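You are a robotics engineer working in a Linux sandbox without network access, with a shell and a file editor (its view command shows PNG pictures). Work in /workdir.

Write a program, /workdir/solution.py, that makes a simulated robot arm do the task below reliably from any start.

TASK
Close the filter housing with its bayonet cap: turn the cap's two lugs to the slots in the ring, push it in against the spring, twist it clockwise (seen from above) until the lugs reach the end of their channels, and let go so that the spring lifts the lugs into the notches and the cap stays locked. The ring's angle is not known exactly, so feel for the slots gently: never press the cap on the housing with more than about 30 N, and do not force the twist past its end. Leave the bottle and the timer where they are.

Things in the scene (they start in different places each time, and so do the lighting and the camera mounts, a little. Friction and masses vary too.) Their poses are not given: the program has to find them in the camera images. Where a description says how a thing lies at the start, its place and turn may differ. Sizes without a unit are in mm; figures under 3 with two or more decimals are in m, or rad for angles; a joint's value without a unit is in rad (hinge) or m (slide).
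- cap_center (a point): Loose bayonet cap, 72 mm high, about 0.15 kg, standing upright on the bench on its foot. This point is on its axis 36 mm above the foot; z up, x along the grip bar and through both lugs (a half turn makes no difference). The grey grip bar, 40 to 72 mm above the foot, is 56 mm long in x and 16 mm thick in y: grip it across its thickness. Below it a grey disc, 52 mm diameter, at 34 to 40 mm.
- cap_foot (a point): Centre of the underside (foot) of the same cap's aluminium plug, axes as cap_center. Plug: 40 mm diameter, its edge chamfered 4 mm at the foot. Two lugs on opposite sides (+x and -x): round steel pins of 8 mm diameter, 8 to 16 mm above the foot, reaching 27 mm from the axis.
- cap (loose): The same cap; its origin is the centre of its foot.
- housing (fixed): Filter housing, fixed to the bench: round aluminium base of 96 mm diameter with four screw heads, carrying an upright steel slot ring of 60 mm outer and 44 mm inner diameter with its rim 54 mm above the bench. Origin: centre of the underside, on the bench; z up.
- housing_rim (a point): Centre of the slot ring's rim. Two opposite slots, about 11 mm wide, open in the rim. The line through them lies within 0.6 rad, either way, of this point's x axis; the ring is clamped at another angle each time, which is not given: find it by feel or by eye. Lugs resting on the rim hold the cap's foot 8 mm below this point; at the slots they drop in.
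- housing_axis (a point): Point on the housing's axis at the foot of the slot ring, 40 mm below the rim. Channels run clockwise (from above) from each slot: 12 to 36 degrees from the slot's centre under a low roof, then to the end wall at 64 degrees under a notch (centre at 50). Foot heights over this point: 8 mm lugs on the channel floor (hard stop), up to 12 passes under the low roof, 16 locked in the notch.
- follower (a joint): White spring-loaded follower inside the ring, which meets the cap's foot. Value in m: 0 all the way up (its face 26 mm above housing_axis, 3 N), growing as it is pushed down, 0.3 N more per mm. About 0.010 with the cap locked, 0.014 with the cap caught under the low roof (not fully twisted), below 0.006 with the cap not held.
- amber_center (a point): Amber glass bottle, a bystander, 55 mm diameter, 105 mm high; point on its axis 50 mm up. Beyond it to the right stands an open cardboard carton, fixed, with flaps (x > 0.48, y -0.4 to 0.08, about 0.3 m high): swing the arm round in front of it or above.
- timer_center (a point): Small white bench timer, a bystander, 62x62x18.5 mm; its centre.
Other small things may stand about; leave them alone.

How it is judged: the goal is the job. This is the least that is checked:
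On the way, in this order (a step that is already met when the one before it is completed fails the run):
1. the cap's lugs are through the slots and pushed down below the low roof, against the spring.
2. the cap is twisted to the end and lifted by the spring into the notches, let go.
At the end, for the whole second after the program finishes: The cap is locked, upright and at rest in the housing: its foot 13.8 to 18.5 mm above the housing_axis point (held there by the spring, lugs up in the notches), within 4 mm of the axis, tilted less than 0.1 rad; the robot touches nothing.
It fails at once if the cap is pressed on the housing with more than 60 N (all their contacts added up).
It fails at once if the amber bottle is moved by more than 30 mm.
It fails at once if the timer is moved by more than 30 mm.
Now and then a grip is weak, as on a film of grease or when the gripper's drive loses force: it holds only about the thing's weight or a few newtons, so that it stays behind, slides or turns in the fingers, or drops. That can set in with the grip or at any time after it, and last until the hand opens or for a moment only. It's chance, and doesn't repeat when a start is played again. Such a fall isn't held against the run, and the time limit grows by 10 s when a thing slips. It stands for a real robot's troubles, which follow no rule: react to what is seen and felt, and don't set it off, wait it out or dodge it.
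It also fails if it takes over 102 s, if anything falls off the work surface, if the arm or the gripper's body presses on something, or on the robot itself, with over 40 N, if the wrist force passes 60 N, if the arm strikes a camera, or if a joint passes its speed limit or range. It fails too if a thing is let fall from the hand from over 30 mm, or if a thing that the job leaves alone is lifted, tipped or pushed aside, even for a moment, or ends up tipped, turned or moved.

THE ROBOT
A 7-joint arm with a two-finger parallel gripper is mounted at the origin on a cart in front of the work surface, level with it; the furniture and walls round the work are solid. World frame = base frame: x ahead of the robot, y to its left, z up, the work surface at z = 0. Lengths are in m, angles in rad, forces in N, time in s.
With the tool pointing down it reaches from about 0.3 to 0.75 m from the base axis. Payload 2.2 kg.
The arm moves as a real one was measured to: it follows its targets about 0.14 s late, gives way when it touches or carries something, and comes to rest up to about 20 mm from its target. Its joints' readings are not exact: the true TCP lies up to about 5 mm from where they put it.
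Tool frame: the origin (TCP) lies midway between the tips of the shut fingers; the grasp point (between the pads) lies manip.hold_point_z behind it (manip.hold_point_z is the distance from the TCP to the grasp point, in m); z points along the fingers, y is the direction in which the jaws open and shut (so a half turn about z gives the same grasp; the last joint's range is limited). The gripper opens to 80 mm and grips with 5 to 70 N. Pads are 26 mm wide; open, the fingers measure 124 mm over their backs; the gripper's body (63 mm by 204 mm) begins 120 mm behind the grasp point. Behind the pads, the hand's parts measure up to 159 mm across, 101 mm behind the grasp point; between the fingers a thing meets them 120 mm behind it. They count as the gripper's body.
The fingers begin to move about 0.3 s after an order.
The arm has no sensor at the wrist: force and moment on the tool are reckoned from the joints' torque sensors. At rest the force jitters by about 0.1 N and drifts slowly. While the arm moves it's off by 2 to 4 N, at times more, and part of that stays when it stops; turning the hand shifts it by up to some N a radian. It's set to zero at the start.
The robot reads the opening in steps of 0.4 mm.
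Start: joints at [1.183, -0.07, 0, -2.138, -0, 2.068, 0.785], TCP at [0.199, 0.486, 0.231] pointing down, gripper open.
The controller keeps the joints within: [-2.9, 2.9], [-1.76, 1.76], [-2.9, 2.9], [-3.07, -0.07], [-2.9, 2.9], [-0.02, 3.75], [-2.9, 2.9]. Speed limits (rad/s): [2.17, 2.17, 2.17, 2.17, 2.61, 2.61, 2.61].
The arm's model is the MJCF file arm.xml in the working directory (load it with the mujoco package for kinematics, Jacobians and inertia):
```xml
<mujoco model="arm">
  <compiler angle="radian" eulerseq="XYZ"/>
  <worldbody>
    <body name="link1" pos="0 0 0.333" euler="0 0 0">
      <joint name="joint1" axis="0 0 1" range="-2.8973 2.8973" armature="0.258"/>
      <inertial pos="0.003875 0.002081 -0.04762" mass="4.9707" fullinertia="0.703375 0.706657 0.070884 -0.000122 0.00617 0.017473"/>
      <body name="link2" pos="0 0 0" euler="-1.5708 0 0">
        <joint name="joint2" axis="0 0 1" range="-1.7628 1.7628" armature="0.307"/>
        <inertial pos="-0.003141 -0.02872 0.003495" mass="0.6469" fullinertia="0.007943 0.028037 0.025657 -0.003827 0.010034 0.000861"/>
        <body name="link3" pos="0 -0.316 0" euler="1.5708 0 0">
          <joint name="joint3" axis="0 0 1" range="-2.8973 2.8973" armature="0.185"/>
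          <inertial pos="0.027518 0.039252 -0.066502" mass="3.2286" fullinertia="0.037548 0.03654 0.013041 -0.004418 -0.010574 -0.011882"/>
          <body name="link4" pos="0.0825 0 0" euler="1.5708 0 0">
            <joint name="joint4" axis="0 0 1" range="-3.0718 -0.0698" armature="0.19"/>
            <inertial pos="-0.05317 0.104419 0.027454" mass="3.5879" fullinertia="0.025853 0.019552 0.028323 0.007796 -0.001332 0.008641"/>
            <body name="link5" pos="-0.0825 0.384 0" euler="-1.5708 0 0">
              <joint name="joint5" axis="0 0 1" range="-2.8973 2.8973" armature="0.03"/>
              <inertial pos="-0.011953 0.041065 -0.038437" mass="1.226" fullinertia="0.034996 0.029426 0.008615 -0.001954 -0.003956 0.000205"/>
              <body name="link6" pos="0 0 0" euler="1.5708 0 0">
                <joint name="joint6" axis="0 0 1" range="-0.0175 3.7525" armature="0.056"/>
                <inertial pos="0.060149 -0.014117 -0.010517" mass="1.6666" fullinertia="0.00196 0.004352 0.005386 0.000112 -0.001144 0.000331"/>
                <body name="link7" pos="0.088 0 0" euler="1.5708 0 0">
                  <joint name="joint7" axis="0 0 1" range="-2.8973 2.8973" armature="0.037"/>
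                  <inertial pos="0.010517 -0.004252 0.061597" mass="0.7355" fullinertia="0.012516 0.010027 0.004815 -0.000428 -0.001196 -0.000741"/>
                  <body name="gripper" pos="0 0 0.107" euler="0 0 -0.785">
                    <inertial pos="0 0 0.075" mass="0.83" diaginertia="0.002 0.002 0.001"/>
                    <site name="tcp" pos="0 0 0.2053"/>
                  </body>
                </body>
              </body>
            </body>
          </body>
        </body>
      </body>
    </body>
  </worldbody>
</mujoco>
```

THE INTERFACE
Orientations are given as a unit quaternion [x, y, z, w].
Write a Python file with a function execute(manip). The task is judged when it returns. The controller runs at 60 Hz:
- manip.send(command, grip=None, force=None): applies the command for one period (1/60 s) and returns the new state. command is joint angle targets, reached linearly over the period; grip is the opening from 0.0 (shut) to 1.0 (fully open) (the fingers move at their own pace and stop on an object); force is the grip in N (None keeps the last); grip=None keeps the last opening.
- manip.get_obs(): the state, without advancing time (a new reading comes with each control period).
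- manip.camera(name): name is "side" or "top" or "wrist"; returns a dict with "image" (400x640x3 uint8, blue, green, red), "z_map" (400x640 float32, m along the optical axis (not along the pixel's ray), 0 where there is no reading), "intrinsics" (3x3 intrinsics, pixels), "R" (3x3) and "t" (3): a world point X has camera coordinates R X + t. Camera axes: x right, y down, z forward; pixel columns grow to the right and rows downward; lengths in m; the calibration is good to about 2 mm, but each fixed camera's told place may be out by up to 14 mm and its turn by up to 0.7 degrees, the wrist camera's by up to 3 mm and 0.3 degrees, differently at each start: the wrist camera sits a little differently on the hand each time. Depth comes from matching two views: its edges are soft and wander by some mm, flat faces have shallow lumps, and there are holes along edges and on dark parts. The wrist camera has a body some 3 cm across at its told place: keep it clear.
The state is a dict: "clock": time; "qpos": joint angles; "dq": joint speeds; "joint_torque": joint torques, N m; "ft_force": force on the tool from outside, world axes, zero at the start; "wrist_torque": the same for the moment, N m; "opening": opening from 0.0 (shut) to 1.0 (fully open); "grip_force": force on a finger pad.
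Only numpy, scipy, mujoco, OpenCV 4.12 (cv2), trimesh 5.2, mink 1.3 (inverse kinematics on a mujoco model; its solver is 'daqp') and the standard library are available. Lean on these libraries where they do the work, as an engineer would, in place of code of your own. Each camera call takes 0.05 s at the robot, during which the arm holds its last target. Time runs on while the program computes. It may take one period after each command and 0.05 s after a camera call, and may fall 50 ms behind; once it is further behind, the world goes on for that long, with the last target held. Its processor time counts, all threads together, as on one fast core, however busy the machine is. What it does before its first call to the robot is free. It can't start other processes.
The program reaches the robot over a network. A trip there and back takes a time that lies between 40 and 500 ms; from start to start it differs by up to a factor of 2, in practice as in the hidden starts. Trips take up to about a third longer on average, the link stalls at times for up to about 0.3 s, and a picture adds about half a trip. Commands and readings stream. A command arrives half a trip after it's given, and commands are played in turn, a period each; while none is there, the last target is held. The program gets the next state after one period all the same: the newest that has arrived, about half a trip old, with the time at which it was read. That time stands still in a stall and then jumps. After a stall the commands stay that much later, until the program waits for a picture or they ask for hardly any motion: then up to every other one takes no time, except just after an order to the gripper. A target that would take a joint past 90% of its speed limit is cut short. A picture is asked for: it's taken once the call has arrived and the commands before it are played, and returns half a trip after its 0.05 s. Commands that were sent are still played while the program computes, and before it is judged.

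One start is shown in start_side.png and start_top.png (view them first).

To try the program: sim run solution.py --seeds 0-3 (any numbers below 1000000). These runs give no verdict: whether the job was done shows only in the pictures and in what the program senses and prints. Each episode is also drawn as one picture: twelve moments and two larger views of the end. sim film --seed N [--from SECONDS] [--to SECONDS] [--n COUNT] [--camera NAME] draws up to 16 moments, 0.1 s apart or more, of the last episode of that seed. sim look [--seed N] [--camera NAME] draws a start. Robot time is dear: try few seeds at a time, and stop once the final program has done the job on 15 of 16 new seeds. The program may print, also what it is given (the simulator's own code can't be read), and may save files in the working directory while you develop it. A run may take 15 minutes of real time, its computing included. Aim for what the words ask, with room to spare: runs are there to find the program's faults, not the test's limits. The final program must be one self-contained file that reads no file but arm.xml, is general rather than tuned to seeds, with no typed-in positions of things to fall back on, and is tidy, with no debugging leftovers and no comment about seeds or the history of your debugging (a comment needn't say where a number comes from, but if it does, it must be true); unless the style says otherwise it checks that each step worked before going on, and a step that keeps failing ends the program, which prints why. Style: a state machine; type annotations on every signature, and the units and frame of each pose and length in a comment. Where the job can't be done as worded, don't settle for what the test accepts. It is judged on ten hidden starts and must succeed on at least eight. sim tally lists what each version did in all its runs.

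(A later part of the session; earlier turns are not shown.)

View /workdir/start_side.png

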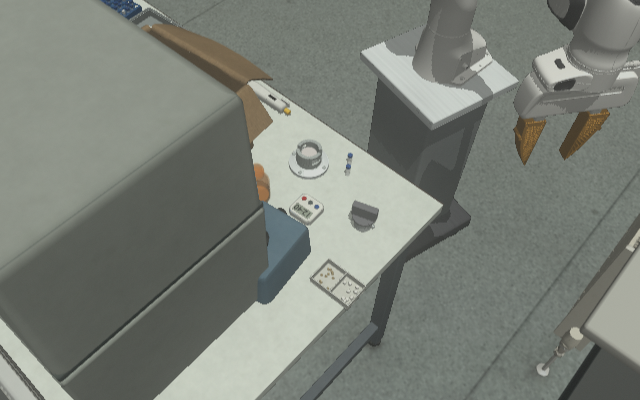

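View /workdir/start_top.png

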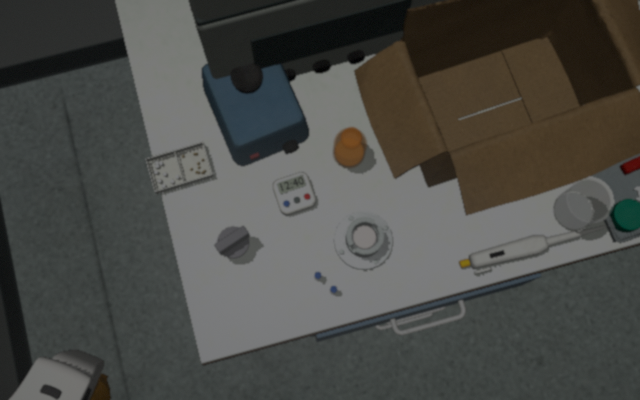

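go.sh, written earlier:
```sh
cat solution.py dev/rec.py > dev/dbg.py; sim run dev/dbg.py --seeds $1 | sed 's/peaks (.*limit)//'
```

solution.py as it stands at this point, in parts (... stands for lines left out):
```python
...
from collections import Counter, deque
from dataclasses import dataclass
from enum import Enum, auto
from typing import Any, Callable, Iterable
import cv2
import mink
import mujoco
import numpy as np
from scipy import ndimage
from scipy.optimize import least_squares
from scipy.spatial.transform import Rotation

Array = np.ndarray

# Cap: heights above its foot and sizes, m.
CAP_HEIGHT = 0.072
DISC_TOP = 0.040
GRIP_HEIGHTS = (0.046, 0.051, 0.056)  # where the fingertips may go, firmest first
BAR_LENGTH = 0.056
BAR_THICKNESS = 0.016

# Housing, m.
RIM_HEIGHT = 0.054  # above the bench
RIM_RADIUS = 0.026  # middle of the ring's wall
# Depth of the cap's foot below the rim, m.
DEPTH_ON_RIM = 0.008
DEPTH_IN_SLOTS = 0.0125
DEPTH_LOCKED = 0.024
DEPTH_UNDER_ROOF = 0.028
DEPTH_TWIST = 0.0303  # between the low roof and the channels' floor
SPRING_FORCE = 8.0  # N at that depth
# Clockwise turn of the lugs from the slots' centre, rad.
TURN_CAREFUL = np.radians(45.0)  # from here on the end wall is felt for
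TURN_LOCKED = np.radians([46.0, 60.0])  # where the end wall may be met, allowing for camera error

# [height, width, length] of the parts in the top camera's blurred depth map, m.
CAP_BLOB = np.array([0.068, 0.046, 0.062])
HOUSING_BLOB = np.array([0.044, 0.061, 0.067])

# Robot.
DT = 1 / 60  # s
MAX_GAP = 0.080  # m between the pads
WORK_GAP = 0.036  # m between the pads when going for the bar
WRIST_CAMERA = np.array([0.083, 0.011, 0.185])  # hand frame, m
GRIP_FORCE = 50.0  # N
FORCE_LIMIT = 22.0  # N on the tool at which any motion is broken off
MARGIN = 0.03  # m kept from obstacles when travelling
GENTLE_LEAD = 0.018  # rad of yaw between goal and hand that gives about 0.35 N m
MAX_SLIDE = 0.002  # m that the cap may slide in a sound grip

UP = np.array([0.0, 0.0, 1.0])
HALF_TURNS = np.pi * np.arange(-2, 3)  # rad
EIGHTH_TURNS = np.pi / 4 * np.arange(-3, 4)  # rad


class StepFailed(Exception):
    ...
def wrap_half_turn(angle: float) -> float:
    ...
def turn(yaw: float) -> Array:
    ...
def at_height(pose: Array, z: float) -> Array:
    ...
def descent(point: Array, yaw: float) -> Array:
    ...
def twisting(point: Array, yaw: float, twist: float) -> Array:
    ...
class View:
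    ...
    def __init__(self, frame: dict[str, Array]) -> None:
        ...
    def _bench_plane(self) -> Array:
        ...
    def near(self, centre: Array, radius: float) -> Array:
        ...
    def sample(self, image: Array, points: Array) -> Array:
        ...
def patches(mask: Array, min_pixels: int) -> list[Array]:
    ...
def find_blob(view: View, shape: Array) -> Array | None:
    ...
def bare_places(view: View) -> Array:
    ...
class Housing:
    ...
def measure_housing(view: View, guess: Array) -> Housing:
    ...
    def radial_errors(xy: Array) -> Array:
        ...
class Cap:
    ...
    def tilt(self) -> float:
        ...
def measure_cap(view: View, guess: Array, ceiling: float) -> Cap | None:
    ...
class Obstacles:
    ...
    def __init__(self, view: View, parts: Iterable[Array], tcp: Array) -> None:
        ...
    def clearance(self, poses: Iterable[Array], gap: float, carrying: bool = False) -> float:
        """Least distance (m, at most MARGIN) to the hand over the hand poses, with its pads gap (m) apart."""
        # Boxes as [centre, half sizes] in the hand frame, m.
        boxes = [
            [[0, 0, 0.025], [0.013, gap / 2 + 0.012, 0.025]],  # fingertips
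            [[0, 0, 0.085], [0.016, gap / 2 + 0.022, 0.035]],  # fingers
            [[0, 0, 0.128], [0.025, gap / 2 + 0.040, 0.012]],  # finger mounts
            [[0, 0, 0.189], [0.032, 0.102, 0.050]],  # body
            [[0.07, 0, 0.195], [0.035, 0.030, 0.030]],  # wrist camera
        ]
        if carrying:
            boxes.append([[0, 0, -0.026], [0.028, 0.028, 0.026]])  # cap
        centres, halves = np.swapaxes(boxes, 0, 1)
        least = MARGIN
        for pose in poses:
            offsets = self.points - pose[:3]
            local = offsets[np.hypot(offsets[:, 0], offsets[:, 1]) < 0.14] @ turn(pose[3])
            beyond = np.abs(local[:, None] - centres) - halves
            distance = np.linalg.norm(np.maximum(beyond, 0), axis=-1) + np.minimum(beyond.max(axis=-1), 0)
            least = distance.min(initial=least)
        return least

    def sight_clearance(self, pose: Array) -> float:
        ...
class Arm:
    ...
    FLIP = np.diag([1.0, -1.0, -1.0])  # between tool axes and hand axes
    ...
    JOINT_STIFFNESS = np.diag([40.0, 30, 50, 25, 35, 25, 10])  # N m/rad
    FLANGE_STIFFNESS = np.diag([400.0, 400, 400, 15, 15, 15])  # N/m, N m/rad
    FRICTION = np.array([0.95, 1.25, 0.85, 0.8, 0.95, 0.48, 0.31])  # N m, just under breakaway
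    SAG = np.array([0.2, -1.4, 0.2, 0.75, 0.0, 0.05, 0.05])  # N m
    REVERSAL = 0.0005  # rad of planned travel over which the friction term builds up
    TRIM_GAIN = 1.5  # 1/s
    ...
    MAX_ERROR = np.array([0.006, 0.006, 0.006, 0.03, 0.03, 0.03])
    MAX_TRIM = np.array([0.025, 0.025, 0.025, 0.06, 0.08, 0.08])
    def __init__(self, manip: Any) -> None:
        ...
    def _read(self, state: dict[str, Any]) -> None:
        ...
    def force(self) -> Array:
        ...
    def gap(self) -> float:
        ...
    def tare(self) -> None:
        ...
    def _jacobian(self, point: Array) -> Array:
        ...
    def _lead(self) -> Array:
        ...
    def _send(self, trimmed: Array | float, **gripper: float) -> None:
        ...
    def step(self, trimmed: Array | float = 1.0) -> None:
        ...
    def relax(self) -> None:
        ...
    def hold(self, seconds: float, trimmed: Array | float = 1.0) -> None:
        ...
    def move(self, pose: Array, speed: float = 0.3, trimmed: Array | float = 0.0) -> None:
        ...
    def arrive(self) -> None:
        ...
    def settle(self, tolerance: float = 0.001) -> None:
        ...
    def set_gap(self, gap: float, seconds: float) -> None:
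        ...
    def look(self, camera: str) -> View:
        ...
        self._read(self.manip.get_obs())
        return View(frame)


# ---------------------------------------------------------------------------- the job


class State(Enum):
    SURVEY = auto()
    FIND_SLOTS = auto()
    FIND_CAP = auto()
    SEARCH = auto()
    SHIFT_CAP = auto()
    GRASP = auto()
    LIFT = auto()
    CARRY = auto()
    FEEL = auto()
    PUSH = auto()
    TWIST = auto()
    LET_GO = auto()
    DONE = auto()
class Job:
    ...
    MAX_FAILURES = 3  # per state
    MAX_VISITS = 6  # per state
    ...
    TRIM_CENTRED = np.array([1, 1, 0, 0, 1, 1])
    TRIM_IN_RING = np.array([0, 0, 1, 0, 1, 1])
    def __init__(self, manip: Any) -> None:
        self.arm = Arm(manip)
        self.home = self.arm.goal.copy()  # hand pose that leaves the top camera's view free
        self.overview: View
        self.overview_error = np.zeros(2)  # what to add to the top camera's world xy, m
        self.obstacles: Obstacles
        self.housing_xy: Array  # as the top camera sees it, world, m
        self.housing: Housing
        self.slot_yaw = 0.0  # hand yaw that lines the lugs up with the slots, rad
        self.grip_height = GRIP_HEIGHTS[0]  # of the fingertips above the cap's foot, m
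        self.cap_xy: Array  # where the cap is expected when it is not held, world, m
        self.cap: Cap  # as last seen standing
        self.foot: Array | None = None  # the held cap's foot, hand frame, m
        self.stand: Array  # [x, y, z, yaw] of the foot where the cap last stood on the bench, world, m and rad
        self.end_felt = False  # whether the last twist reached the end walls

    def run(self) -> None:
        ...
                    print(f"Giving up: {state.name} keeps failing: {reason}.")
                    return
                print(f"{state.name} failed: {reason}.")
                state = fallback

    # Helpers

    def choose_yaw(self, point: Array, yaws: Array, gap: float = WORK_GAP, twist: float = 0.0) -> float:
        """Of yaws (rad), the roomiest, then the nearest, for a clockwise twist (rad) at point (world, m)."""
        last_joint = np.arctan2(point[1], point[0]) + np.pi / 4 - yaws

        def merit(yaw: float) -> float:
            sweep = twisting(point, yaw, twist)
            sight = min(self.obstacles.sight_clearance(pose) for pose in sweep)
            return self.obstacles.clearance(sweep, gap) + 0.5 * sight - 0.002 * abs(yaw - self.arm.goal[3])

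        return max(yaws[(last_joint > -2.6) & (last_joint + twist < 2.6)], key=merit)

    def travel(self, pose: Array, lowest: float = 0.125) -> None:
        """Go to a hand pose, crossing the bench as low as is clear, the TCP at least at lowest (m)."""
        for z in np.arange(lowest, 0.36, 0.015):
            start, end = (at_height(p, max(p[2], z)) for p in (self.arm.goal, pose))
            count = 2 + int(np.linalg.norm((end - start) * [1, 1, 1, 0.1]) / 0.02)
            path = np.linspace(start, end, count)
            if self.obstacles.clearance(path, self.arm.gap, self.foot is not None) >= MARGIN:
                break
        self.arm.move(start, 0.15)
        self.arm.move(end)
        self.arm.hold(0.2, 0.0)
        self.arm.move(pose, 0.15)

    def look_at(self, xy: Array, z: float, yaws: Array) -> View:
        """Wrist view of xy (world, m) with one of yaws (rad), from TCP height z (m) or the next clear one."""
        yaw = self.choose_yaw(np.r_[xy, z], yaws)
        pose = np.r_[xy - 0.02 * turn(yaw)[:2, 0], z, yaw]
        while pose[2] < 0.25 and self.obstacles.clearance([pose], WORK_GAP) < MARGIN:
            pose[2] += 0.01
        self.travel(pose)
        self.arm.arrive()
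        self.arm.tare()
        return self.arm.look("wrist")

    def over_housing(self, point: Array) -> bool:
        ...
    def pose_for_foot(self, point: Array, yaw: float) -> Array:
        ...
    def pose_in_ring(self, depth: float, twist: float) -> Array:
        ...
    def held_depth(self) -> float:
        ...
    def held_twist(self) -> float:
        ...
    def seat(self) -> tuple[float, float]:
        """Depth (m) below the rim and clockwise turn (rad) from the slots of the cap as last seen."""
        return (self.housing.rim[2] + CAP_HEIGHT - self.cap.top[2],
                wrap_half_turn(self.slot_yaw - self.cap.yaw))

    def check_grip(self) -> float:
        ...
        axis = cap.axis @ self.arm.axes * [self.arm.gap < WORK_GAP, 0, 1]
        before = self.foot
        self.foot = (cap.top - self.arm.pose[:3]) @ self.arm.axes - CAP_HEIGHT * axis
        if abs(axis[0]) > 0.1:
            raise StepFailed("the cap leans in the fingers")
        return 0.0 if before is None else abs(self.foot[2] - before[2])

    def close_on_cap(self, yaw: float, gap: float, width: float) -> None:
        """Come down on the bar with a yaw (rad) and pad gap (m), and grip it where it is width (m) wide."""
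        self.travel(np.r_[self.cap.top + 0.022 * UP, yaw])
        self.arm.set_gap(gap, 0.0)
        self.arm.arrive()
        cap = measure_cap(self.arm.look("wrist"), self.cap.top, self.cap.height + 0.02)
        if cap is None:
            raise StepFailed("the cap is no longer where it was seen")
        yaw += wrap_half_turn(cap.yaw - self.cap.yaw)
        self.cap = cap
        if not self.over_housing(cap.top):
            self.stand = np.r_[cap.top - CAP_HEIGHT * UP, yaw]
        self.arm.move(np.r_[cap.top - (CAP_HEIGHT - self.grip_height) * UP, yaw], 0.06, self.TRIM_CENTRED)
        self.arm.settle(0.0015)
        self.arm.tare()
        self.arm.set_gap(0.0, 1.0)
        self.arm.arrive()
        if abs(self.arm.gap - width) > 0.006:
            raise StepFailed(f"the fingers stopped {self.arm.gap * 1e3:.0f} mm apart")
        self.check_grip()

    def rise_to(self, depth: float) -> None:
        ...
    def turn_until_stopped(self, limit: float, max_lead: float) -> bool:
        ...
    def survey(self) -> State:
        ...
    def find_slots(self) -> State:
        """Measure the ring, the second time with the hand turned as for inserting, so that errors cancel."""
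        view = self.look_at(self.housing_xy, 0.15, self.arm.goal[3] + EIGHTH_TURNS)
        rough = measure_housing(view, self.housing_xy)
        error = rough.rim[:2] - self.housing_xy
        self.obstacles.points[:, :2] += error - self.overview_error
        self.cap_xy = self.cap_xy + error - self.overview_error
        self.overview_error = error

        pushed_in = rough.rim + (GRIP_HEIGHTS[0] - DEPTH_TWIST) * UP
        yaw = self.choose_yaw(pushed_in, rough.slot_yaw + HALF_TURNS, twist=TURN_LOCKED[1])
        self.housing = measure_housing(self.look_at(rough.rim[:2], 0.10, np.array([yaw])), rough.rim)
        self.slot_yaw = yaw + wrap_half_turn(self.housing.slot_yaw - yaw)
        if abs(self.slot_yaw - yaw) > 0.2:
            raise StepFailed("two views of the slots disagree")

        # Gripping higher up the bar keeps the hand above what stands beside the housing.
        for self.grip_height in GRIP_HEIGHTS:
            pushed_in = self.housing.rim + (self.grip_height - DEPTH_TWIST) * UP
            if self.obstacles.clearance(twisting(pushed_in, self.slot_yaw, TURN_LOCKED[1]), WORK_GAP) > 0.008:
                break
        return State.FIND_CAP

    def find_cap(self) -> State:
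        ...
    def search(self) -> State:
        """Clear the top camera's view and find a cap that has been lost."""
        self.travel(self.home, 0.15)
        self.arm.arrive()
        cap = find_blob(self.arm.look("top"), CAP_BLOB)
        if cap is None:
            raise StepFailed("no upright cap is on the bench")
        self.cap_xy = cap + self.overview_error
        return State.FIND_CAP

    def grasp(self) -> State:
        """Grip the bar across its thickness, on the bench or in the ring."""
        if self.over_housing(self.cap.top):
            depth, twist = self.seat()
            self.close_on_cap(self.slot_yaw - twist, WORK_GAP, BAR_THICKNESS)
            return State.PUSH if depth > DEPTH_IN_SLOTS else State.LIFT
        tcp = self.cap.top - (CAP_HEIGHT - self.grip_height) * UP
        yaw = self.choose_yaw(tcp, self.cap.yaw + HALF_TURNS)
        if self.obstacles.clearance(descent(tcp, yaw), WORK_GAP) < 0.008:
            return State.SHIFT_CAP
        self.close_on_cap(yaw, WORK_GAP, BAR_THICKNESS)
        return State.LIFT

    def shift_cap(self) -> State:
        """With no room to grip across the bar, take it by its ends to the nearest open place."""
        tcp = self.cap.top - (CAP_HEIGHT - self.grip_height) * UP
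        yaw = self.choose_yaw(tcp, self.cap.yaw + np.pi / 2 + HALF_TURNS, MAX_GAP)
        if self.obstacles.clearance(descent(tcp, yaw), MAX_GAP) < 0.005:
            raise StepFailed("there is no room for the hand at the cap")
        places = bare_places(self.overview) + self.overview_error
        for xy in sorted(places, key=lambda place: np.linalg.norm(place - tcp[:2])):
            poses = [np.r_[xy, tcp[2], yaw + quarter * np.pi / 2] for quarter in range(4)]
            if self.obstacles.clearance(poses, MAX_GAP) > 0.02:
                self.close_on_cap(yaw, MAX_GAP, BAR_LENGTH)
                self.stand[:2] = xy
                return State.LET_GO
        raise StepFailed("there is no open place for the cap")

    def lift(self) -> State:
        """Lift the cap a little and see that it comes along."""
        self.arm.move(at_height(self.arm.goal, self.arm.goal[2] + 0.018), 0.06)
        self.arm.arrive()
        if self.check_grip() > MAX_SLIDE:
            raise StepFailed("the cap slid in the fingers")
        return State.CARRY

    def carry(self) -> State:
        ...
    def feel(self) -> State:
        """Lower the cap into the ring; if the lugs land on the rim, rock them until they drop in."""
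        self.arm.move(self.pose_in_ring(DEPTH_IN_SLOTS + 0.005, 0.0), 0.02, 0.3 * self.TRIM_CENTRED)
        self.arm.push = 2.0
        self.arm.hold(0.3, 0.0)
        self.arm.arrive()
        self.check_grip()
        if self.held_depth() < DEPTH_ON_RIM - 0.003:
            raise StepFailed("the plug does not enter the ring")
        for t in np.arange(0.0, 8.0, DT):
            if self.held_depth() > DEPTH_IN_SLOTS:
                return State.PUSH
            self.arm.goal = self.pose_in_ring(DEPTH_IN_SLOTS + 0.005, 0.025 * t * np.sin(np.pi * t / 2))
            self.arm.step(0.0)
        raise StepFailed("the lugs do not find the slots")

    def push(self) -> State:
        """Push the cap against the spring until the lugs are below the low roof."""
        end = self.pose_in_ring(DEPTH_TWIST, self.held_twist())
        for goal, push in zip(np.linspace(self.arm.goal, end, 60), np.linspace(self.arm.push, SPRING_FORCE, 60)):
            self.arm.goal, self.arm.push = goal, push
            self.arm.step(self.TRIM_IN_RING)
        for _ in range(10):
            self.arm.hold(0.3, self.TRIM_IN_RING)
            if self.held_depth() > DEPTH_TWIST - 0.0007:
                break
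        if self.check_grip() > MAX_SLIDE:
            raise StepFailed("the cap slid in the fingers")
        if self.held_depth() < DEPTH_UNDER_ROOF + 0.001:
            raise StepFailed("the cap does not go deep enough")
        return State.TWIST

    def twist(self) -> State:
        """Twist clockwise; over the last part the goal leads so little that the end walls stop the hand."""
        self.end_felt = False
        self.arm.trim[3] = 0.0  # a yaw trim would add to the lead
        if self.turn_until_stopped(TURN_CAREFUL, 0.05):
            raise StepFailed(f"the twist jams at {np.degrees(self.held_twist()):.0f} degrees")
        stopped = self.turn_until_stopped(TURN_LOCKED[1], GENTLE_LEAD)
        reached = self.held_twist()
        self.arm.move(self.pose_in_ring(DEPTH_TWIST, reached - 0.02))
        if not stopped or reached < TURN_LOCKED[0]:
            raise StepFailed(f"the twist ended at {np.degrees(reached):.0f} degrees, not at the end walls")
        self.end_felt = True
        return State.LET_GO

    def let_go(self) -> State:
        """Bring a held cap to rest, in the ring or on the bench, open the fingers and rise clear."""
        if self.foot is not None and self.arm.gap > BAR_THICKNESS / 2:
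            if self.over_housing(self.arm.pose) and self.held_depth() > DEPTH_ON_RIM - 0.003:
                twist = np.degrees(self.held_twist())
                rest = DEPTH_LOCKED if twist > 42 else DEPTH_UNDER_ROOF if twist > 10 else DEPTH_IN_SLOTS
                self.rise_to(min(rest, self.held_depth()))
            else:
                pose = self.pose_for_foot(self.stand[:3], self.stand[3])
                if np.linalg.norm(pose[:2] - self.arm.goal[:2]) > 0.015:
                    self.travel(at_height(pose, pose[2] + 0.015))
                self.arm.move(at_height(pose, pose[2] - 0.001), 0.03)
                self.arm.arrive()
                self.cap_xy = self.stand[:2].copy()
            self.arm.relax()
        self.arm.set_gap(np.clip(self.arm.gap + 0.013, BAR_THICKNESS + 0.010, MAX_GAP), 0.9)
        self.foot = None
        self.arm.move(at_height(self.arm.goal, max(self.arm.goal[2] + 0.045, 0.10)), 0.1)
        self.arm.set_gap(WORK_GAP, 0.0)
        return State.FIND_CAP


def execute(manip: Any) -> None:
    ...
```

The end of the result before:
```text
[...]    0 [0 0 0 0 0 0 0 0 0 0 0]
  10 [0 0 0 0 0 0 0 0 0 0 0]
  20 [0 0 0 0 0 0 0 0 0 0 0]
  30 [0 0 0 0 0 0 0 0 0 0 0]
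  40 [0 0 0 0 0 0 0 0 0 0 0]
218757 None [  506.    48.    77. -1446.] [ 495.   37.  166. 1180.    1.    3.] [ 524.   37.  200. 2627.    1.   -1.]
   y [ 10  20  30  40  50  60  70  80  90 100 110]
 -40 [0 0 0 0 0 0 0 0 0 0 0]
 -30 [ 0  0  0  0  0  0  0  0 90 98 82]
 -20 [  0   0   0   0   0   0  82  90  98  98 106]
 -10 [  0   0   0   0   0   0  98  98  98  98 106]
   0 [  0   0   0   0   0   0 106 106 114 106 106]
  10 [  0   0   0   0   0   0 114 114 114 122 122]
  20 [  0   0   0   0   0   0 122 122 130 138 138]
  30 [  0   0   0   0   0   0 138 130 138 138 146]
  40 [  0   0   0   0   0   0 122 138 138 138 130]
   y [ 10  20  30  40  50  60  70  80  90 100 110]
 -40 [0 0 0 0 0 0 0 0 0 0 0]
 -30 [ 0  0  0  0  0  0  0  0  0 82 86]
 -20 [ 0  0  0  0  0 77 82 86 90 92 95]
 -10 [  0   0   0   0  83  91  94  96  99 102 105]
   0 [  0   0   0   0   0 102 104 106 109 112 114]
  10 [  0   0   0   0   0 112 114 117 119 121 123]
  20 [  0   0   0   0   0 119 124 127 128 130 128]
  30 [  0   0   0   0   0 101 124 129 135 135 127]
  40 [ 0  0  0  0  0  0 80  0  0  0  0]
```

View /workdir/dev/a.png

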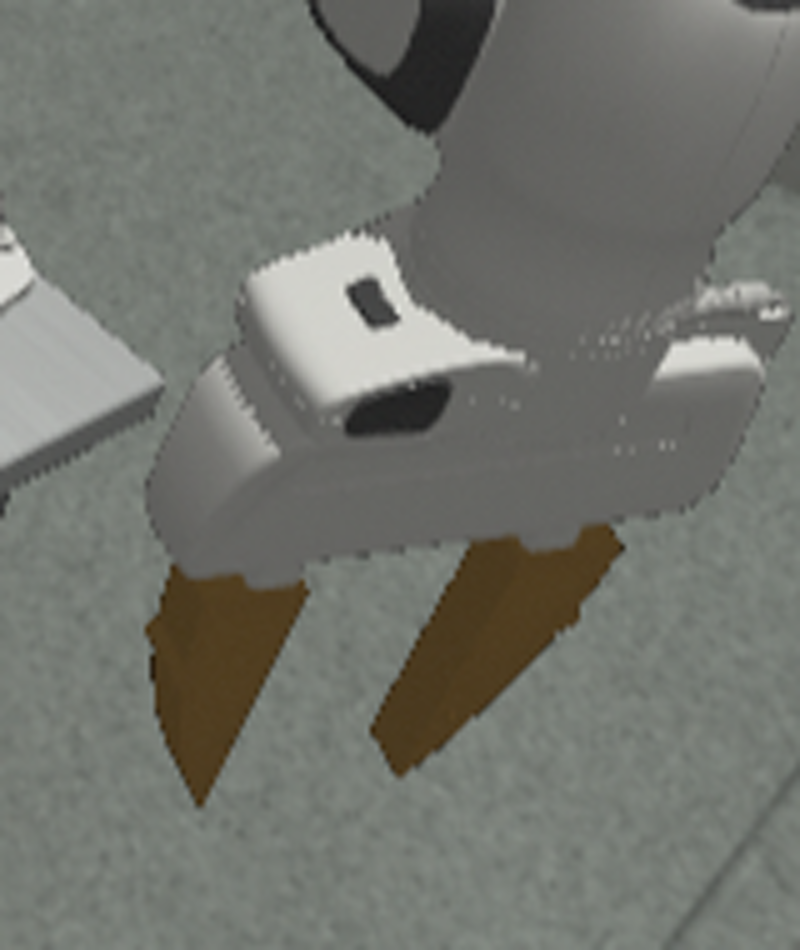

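```bash
cd /workdir; python - <<'E'
exec(open('dev/ed.py').read())
def between(a,b,new):
    global s
    i=s.index(a);j=s.index(b,i);s=s[:i]+new+s[j:]
rep('GRIP_HEIGHTS = (0.046, 0.051, 0.056)  # where the fingertips may go, firmest first\n','')
between('            [[0, 0, 0.025], [0.013','            [[0, 0, 0.189]','''            [[0, 0, 0.015], [0.013, gap / 2 + 0.018, 0.015]],  # fingertips
            [[0, 0, 0.045], [0.014, gap / 2 + 0.030, 0.015]],  # middle of the fingers
            [[0, 0, 0.100], [0.015, gap / 2 + 0.040, 0.040]],  # roots of the fingers
''')
rep('''class State(Enum):''','''@dataclass(frozen=True)
class Grip:
    """A way to hold the bar: across its thickness or, where that has no room, by its ends."""

    by_ends: bool
    height: float  # of the fingertips above the cap's foot, m

    @property
    def yaw(self) -> float:
        """Hand yaw less the bar's heading, rad."""
        return np.pi / 2 if self.by_ends else 0.0

    @property
    def width(self) -> float:
        """Size of the bar between the pads, m."""
        return BAR_LENGTH if self.by_ends else BAR_THICKNESS

    @property
    def open_gap(self) -> float:
        """Distance between the pads on the way in, m."""
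        return self.width + 0.02


# In order of preference. Gripping higher is less firm, but keeps the hand above its surroundings.
GRIPS = [Grip(by_ends, height) for by_ends in (False, True) for height in (0.046, 0.051, 0.056)]


class State(Enum):''')
rep('WORK_GAP = 0.036  # m between the pads when going for the bar','WORK_GAP = 0.036  # m between the pads of the empty hand')
rep('MAX_SLIDE = ','WORK_MARGIN = 0.012  # m wanted from obstacles when gripping and twisting\nMAX_SLIDE = ')
rep("        self.grip_height = GRIP_HEIGHTS[0]  # of the fingertips above the cap's foot, m\n","        self.grip = GRIPS[0]  # the one used at the housing\n")
between('    def choose_yaw','    def travel','''    def choose_yaw(self, point: Array, yaws: Array, twist: float = 0.0) -> float:
        """Of yaws (rad), the one with a free view of point (world, m) that needs least turning.

        The last joint keeps room for a clockwise twist (rad) from there.
        """
        last_joint = np.arctan2(point[1], point[0]) + np.pi / 4 - yaws

        def merit(yaw: float) -> float:
            sight = min(self.obstacles.sight_clearance(pose) for pose in twisting(point, yaw, twist))
            return sight - 0.003 * abs(yaw - self.arm.goal[3])

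        return max(yaws[(last_joint > -2.6) & (last_joint + twist < 2.6)], key=merit)

    def plan_twist(self, housing: Housing) -> tuple[Grip, float]:
        """The first grip with room for the whole twist, else the roomiest, and its starting yaw (rad)."""
        plans = []
        for grip in GRIPS:
            tcp = housing.rim + (grip.height - DEPTH_TWIST) * UP
            yaw = self.choose_yaw(tcp, housing.slot_yaw + grip.yaw + HALF_TURNS, TURN_END)
            room = self.obstacles.clearance(twisting(tcp, yaw, TURN_END), grip.width + RELEASE_GAP)
            if room > WORK_MARGIN:
                return grip, yaw
            plans.append((room, grip, yaw))
        return max(plans, key=lambda plan: plan[0])[1:]

    def plan_pick(self, grip: Grip) -> tuple[float, float]:
        """Hand yaw (rad) for taking the standing cap with a grip, and the room (m) that the hand has."""
        tcp = self.cap.top - (CAP_HEIGHT - grip.height) * UP
        yaw = self.choose_yaw(tcp, self.cap.yaw + grip.yaw + HALF_TURNS)
        return yaw, self.obstacles.clearance(descent(tcp, yaw), grip.open_gap)

''')
rep('self.choose_yaw(np.r_[xy, z], yaws)','self.choose_yaw(np.r_[xy, RIM_HEIGHT], yaws)')
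between('        pushed_in = rough.rim','        return State.FIND_CAP','''        self.grip, yaw = self.plan_twist(rough)
        self.housing = measure_housing(self.look_at(rough.rim[:2], 0.10, np.array([yaw])), rough.rim)
        correction = wrap_half_turn(self.housing.slot_yaw - rough.slot_yaw)
        if abs(correction) > 0.2:
            raise StepFailed("two views of the slots disagree")
        self.slot_yaw = yaw + correction
''')
rep('wrap_half_turn(self.slot_yaw - self.cap.yaw)','wrap_half_turn(self.slot_yaw - self.grip.yaw - self.cap.yaw)')
between('    def close_on_cap','        self.travel(np.r_[self.cap.top','''    def close_on_cap(self, grip: Grip, yaw: float) -> None:
        """Come down on the bar with a hand yaw (rad) and grip it."""
''')
rep('self.arm.set_gap(gap, 0.0)','self.arm.set_gap(grip.open_gap, 0.8 if grip.by_ends else 0.0)')
rep('np.r_[cap.top - (CAP_HEIGHT - self.grip_height)','np.r_[cap.top - (CAP_HEIGHT - grip.height)')
rep('self.arm.gap - width','self.arm.gap - grip.width')
between('            self.close_on_cap(self.slot_yaw - twist','        raise StepFailed("there is no open place','''            self.close_on_cap(self.grip, self.slot_yaw - twist)
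            return State.PUSH if depth > DEPTH_IN_SLOTS else State.LIFT
        yaw, room = self.plan_pick(self.grip)
        if room < min(WORK_MARGIN, self.plan_pick(self.grip.crosswise())[1]):
            return State.SHIFT_CAP
        self.close_on_cap(self.grip, yaw)
        return State.LIFT

    def shift_cap(self) -> State:
        """With no room for the planned grip, take the cap crosswise to the nearest open place."""
        grip = self.grip.crosswise()
        yaw, room = self.plan_pick(grip)
        if room < 0:
            raise StepFailed("there is no room for the hand at the cap")
        places = bare_places(self.overview) + self.overview_error
        for xy in sorted(places, key=lambda place: np.linalg.norm(place - self.cap_xy)):
            poses = [np.r_[xy, self.grip.height, yaw + quarter * np.pi / 2] for quarter in range(4)]
            if self.obstacles.clearance(poses, MAX_GAP) > WORK_MARGIN + 0.005:
                self.close_on_cap(grip, yaw)
                self.lift()
                self.stand[:2] = xy
                return State.LET_GO
''')
rep('''        return self.width + 0.02
''','''        return self.width + 0.02

    def crosswise(self) -> "Grip":
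        """The grip at right angles to this one."""
        return Grip(not self.by_ends, self.height)
''')
between('TURN_LOCKED =','\n\n','TURN_END = np.radians(54.0)  # lugs against the end walls\nTURN_TOLERANCE = np.radians(8.0)')
rep('TURN_LOCKED[1], GENTLE_LEAD','TURN_END + TURN_TOLERANCE, GENTLE_LEAD');rep('TURN_LOCKED[0]','TURN_END - TURN_TOLERANCE')
rep('np.clip(self.arm.gap + 0.013, BAR_THICKNESS + 0.010, MAX_GAP)','min(self.arm.gap + RELEASE_GAP, MAX_GAP)')
rep('WRIST_CAMERA = ','RELEASE_GAP = 0.012  # m by which the pads part to let go\nWRIST_CAMERA = ')
between('        for t in np.arange(0.0, 8.0','        raise StepFailed("the lugs do not find','''        if self.held_depth() > DEPTH_IN_SLOTS:
            return State.PUSH
        for twist in np.interp(np.arange(0.0, 10.0, DT), [0, 1.25, 5, 10], [0, 0.1, -0.2, 0.2]):
            self.arm.goal = self.pose_in_ring(DEPTH_IN_SLOTS + 0.005, twist)
            self.arm.step(0.0)
            if self.held_depth() > DEPTH_IN_SLOTS:
                self.slot_yaw = self.arm.goal[3]
                return State.PUSH
''')
rep('''            raise StepFailed("the cap slid in the fingers")
        return State.CARRY''','''            raise StepFailed("the cap slid in the fingers")
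        if self.arm.state["grip_force"] < 0.7 * GRIP_FORCE:
            raise StepFailed("the pads do not press with the ordered force")
        return State.CARRY''')
rep('see that it comes along.','see that it is held firmly.')
save()
E
sh dev/go.sh 103; sh dev/go.sh 14; sh dev/go.sh 3
```

```text
seed 103: ran (99.94 s, 0.65 s of it while the program computed)
  : {'wrist_N': 4.78, 'joint_speed': 0.66}
  printed:
      0.0 s  SURVEY
      0.2 s  FIND_SLOTS
      6.6 s  FIND_CAP
      8.3 s  GRASP
          grip [ -0.2  -0.7 -55.7] gap 54.0 F 8 [-0.7  0.2 -0.6]
     14.6 s  LIFT
          grip [ -0.4  -0.9 -58. ] gap 49.4 F 50 [-1.4 -0.9 -3.9]
    LIFT failed: the cap slid in the fingers.
     15.8 s  LET_GO
     19.4 s  FIND_CAP
     21.0 s  GRASP
          grip [  0.4  -0.8 -55.6] gap 53.7 F 12 [-0.4  0.8  0.2]
     26.2 s  LIFT
          grip [  0.4  -1.4 -57.9] gap 49.4 F 50 [-0.2  2.2 -3.7]
    LIFT failed: the cap slid in the fingers.
     27.3 s  LET_GO
     30.9 s  FIND_CAP
     32.5 s  GRASP
          grip [  1.1  -0.9 -55.4] gap 50.1 F 50 [-0.2  0.2 -0.2]
     37.6 s  LIFT
          grip [  1.1  -1.  -55.5] gap 50.1 F 50 [-0.7  1.3 -3.6]
     38.8 s  CARRY
          grip [  1.1  -1.  -55.5] gap 50.1 F 51 [-0.   1.7 -2.6]
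    CARRY failed: the cap is not in the fingers.
     46.5 s  LET_GO
     55.8 s  FIND_CAP
     57.4 s  GRASP
          grip [  0.5  -1.1 -56.4] gap 50.1 F 50 [ 0.2  0.7 -0.3]
     63.6 s  LIFT
          grip [  0.5  -1.3 -56.5] gap 50.1 F 50 [-0.5 -0.3 -4.9]
     64.9 s  CARRY
          grip [  0.5  -1.3 -56.5] gap 49.7 F 51 [ 0.5  0.3 -4.1]
    CARRY failed: the cap is not in the fingers.
     72.6 s  LET_GO
     81.8 s  FIND_CAP
     83.5 s  GRASP
          grip [  0.5  -1.2 -56.4] gap 50.1 F 50 [-0.5 -0.5  0.3]
     89.7 s  LIFT
          grip [  0.5  -1.4 -56.5] gap 50.1 F 50 [-0.3 -1.4 -4. ]
     90.9 s  CARRY
          grip [  0.5  -1.4 -56.5] gap 49.7 F 51 [ 0.6  0.1 -3.6]
    Giving up: CARRY keeps failing: the cap is not in the fingers.
    dev/r_214868.pkl
seed 103 drawn, picture: /workdir/pics/film_41_103.png
1 run
seed 14: ran (46.72 s, 0.29 s of it while the program computed)
  : {'wrist_N': 6.07, 'joint_speed': 0.64}
  printed:
      0.0 s  SURVEY
      0.2 s  FIND_SLOTS
      7.2 s  FIND_CAP
      8.9 s  GRASP
          grip [  1.4  -0.9 -55.8] gap 13.6 F 50 [ 0.1  0.1 -0.8]
     14.9 s  LIFT
          grip [  1.5  -1.  -55.9] gap 13.6 F 50 [ 0.3 -1.3 -3.8]
     16.1 s  CARRY
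          grip [  1.6  -0.9 -56.2] gap 13.6 F 50 [ 1.5 -1.4 -3.1]
     23.5 s  FEEL
          grip [  1.7  -1.  -55.9] gap 13.6 F 50 [-1.3  0.2  2.5]
     25.8 s  PUSH
          grip [  2.   -1.  -55.9] gap 13.6 F 50 [-0.8 -1.   7.2]
     27.4 s  TWIST
          turn False 42.3 deg depth 30.3 clr 4 [-0.7 -1.   5.6]
          turn True 55.1 deg depth 30.3 clr 4 [ 0.7 -0.6  6.9]
     39.6 s  LET_GO
     43.4 s  FIND_CAP
    The cap is locked: its foot is 23.4 mm below the rim, turned 53 degrees from the slots.
    dev/r_218757.pkl
seed 14 drawn, picture: /workdir/pics/film_42_14.png
1 run
seed 3: ran (58.12 s, 0.34 s of it while the program computed)
  : {'wrist_N': 6.79, 'joint_speed': 0.58}
  printed:
      0.0 s  SURVEY
      0.2 s  FIND_SLOTS
      5.8 s  FIND_CAP
      8.3 s  GRASP
      8.3 s  SHIFT_CAP
          grip [ -0.2   0.1 -46.2] gap 53.3 F 50 [-0.   0.7  0. ]
          grip [ -0.    0.1 -46.2] gap 53.3 F 50 [-0.3 -0.4 -3.3]
     15.5 s  LET_GO
     25.3 s  FIND_CAP
     26.7 s  GRASP
          grip [  1.1  -0.3 -46.8] gap 13.6 F 50 [-0.1  0.3  0. ]
     32.7 s  LIFT
          grip [  0.9  -0.3 -46.8] gap 13.6 F 50 [-0.8  0.1 -4.4]
     33.9 s  CARRY
          grip [  1.1  -0.1 -47.2] gap 13.6 F 50 [-1.8  0.3 -2.3]
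     38.9 s  FEEL
          grip [  1.1  -0.3 -46.9] gap 13.6 F 50 [-1.4 -0.2  3.7]
     41.3 s  PUSH
          grip [  1.4  -0.3 -46.8] gap 13.6 F 50 [0.1 0.9 7.7]
     42.8 s  TWIST
          turn False 42.2 deg depth 30.3 clr 30 [0.6 0.8 7.8]
          turn True 53.8 deg depth 30.2 clr 30 [1.5 1.1 6.1]
     51.6 s  LET_GO
     55.4 s  FIND_CAP
    The cap is locked: its foot is 23.5 mm below the rim, turned 52 degrees from the slots.
    dev/r_191574.pkl
seed 3 drawn, picture: /workdir/pics/film_43_3.png
1 run
```

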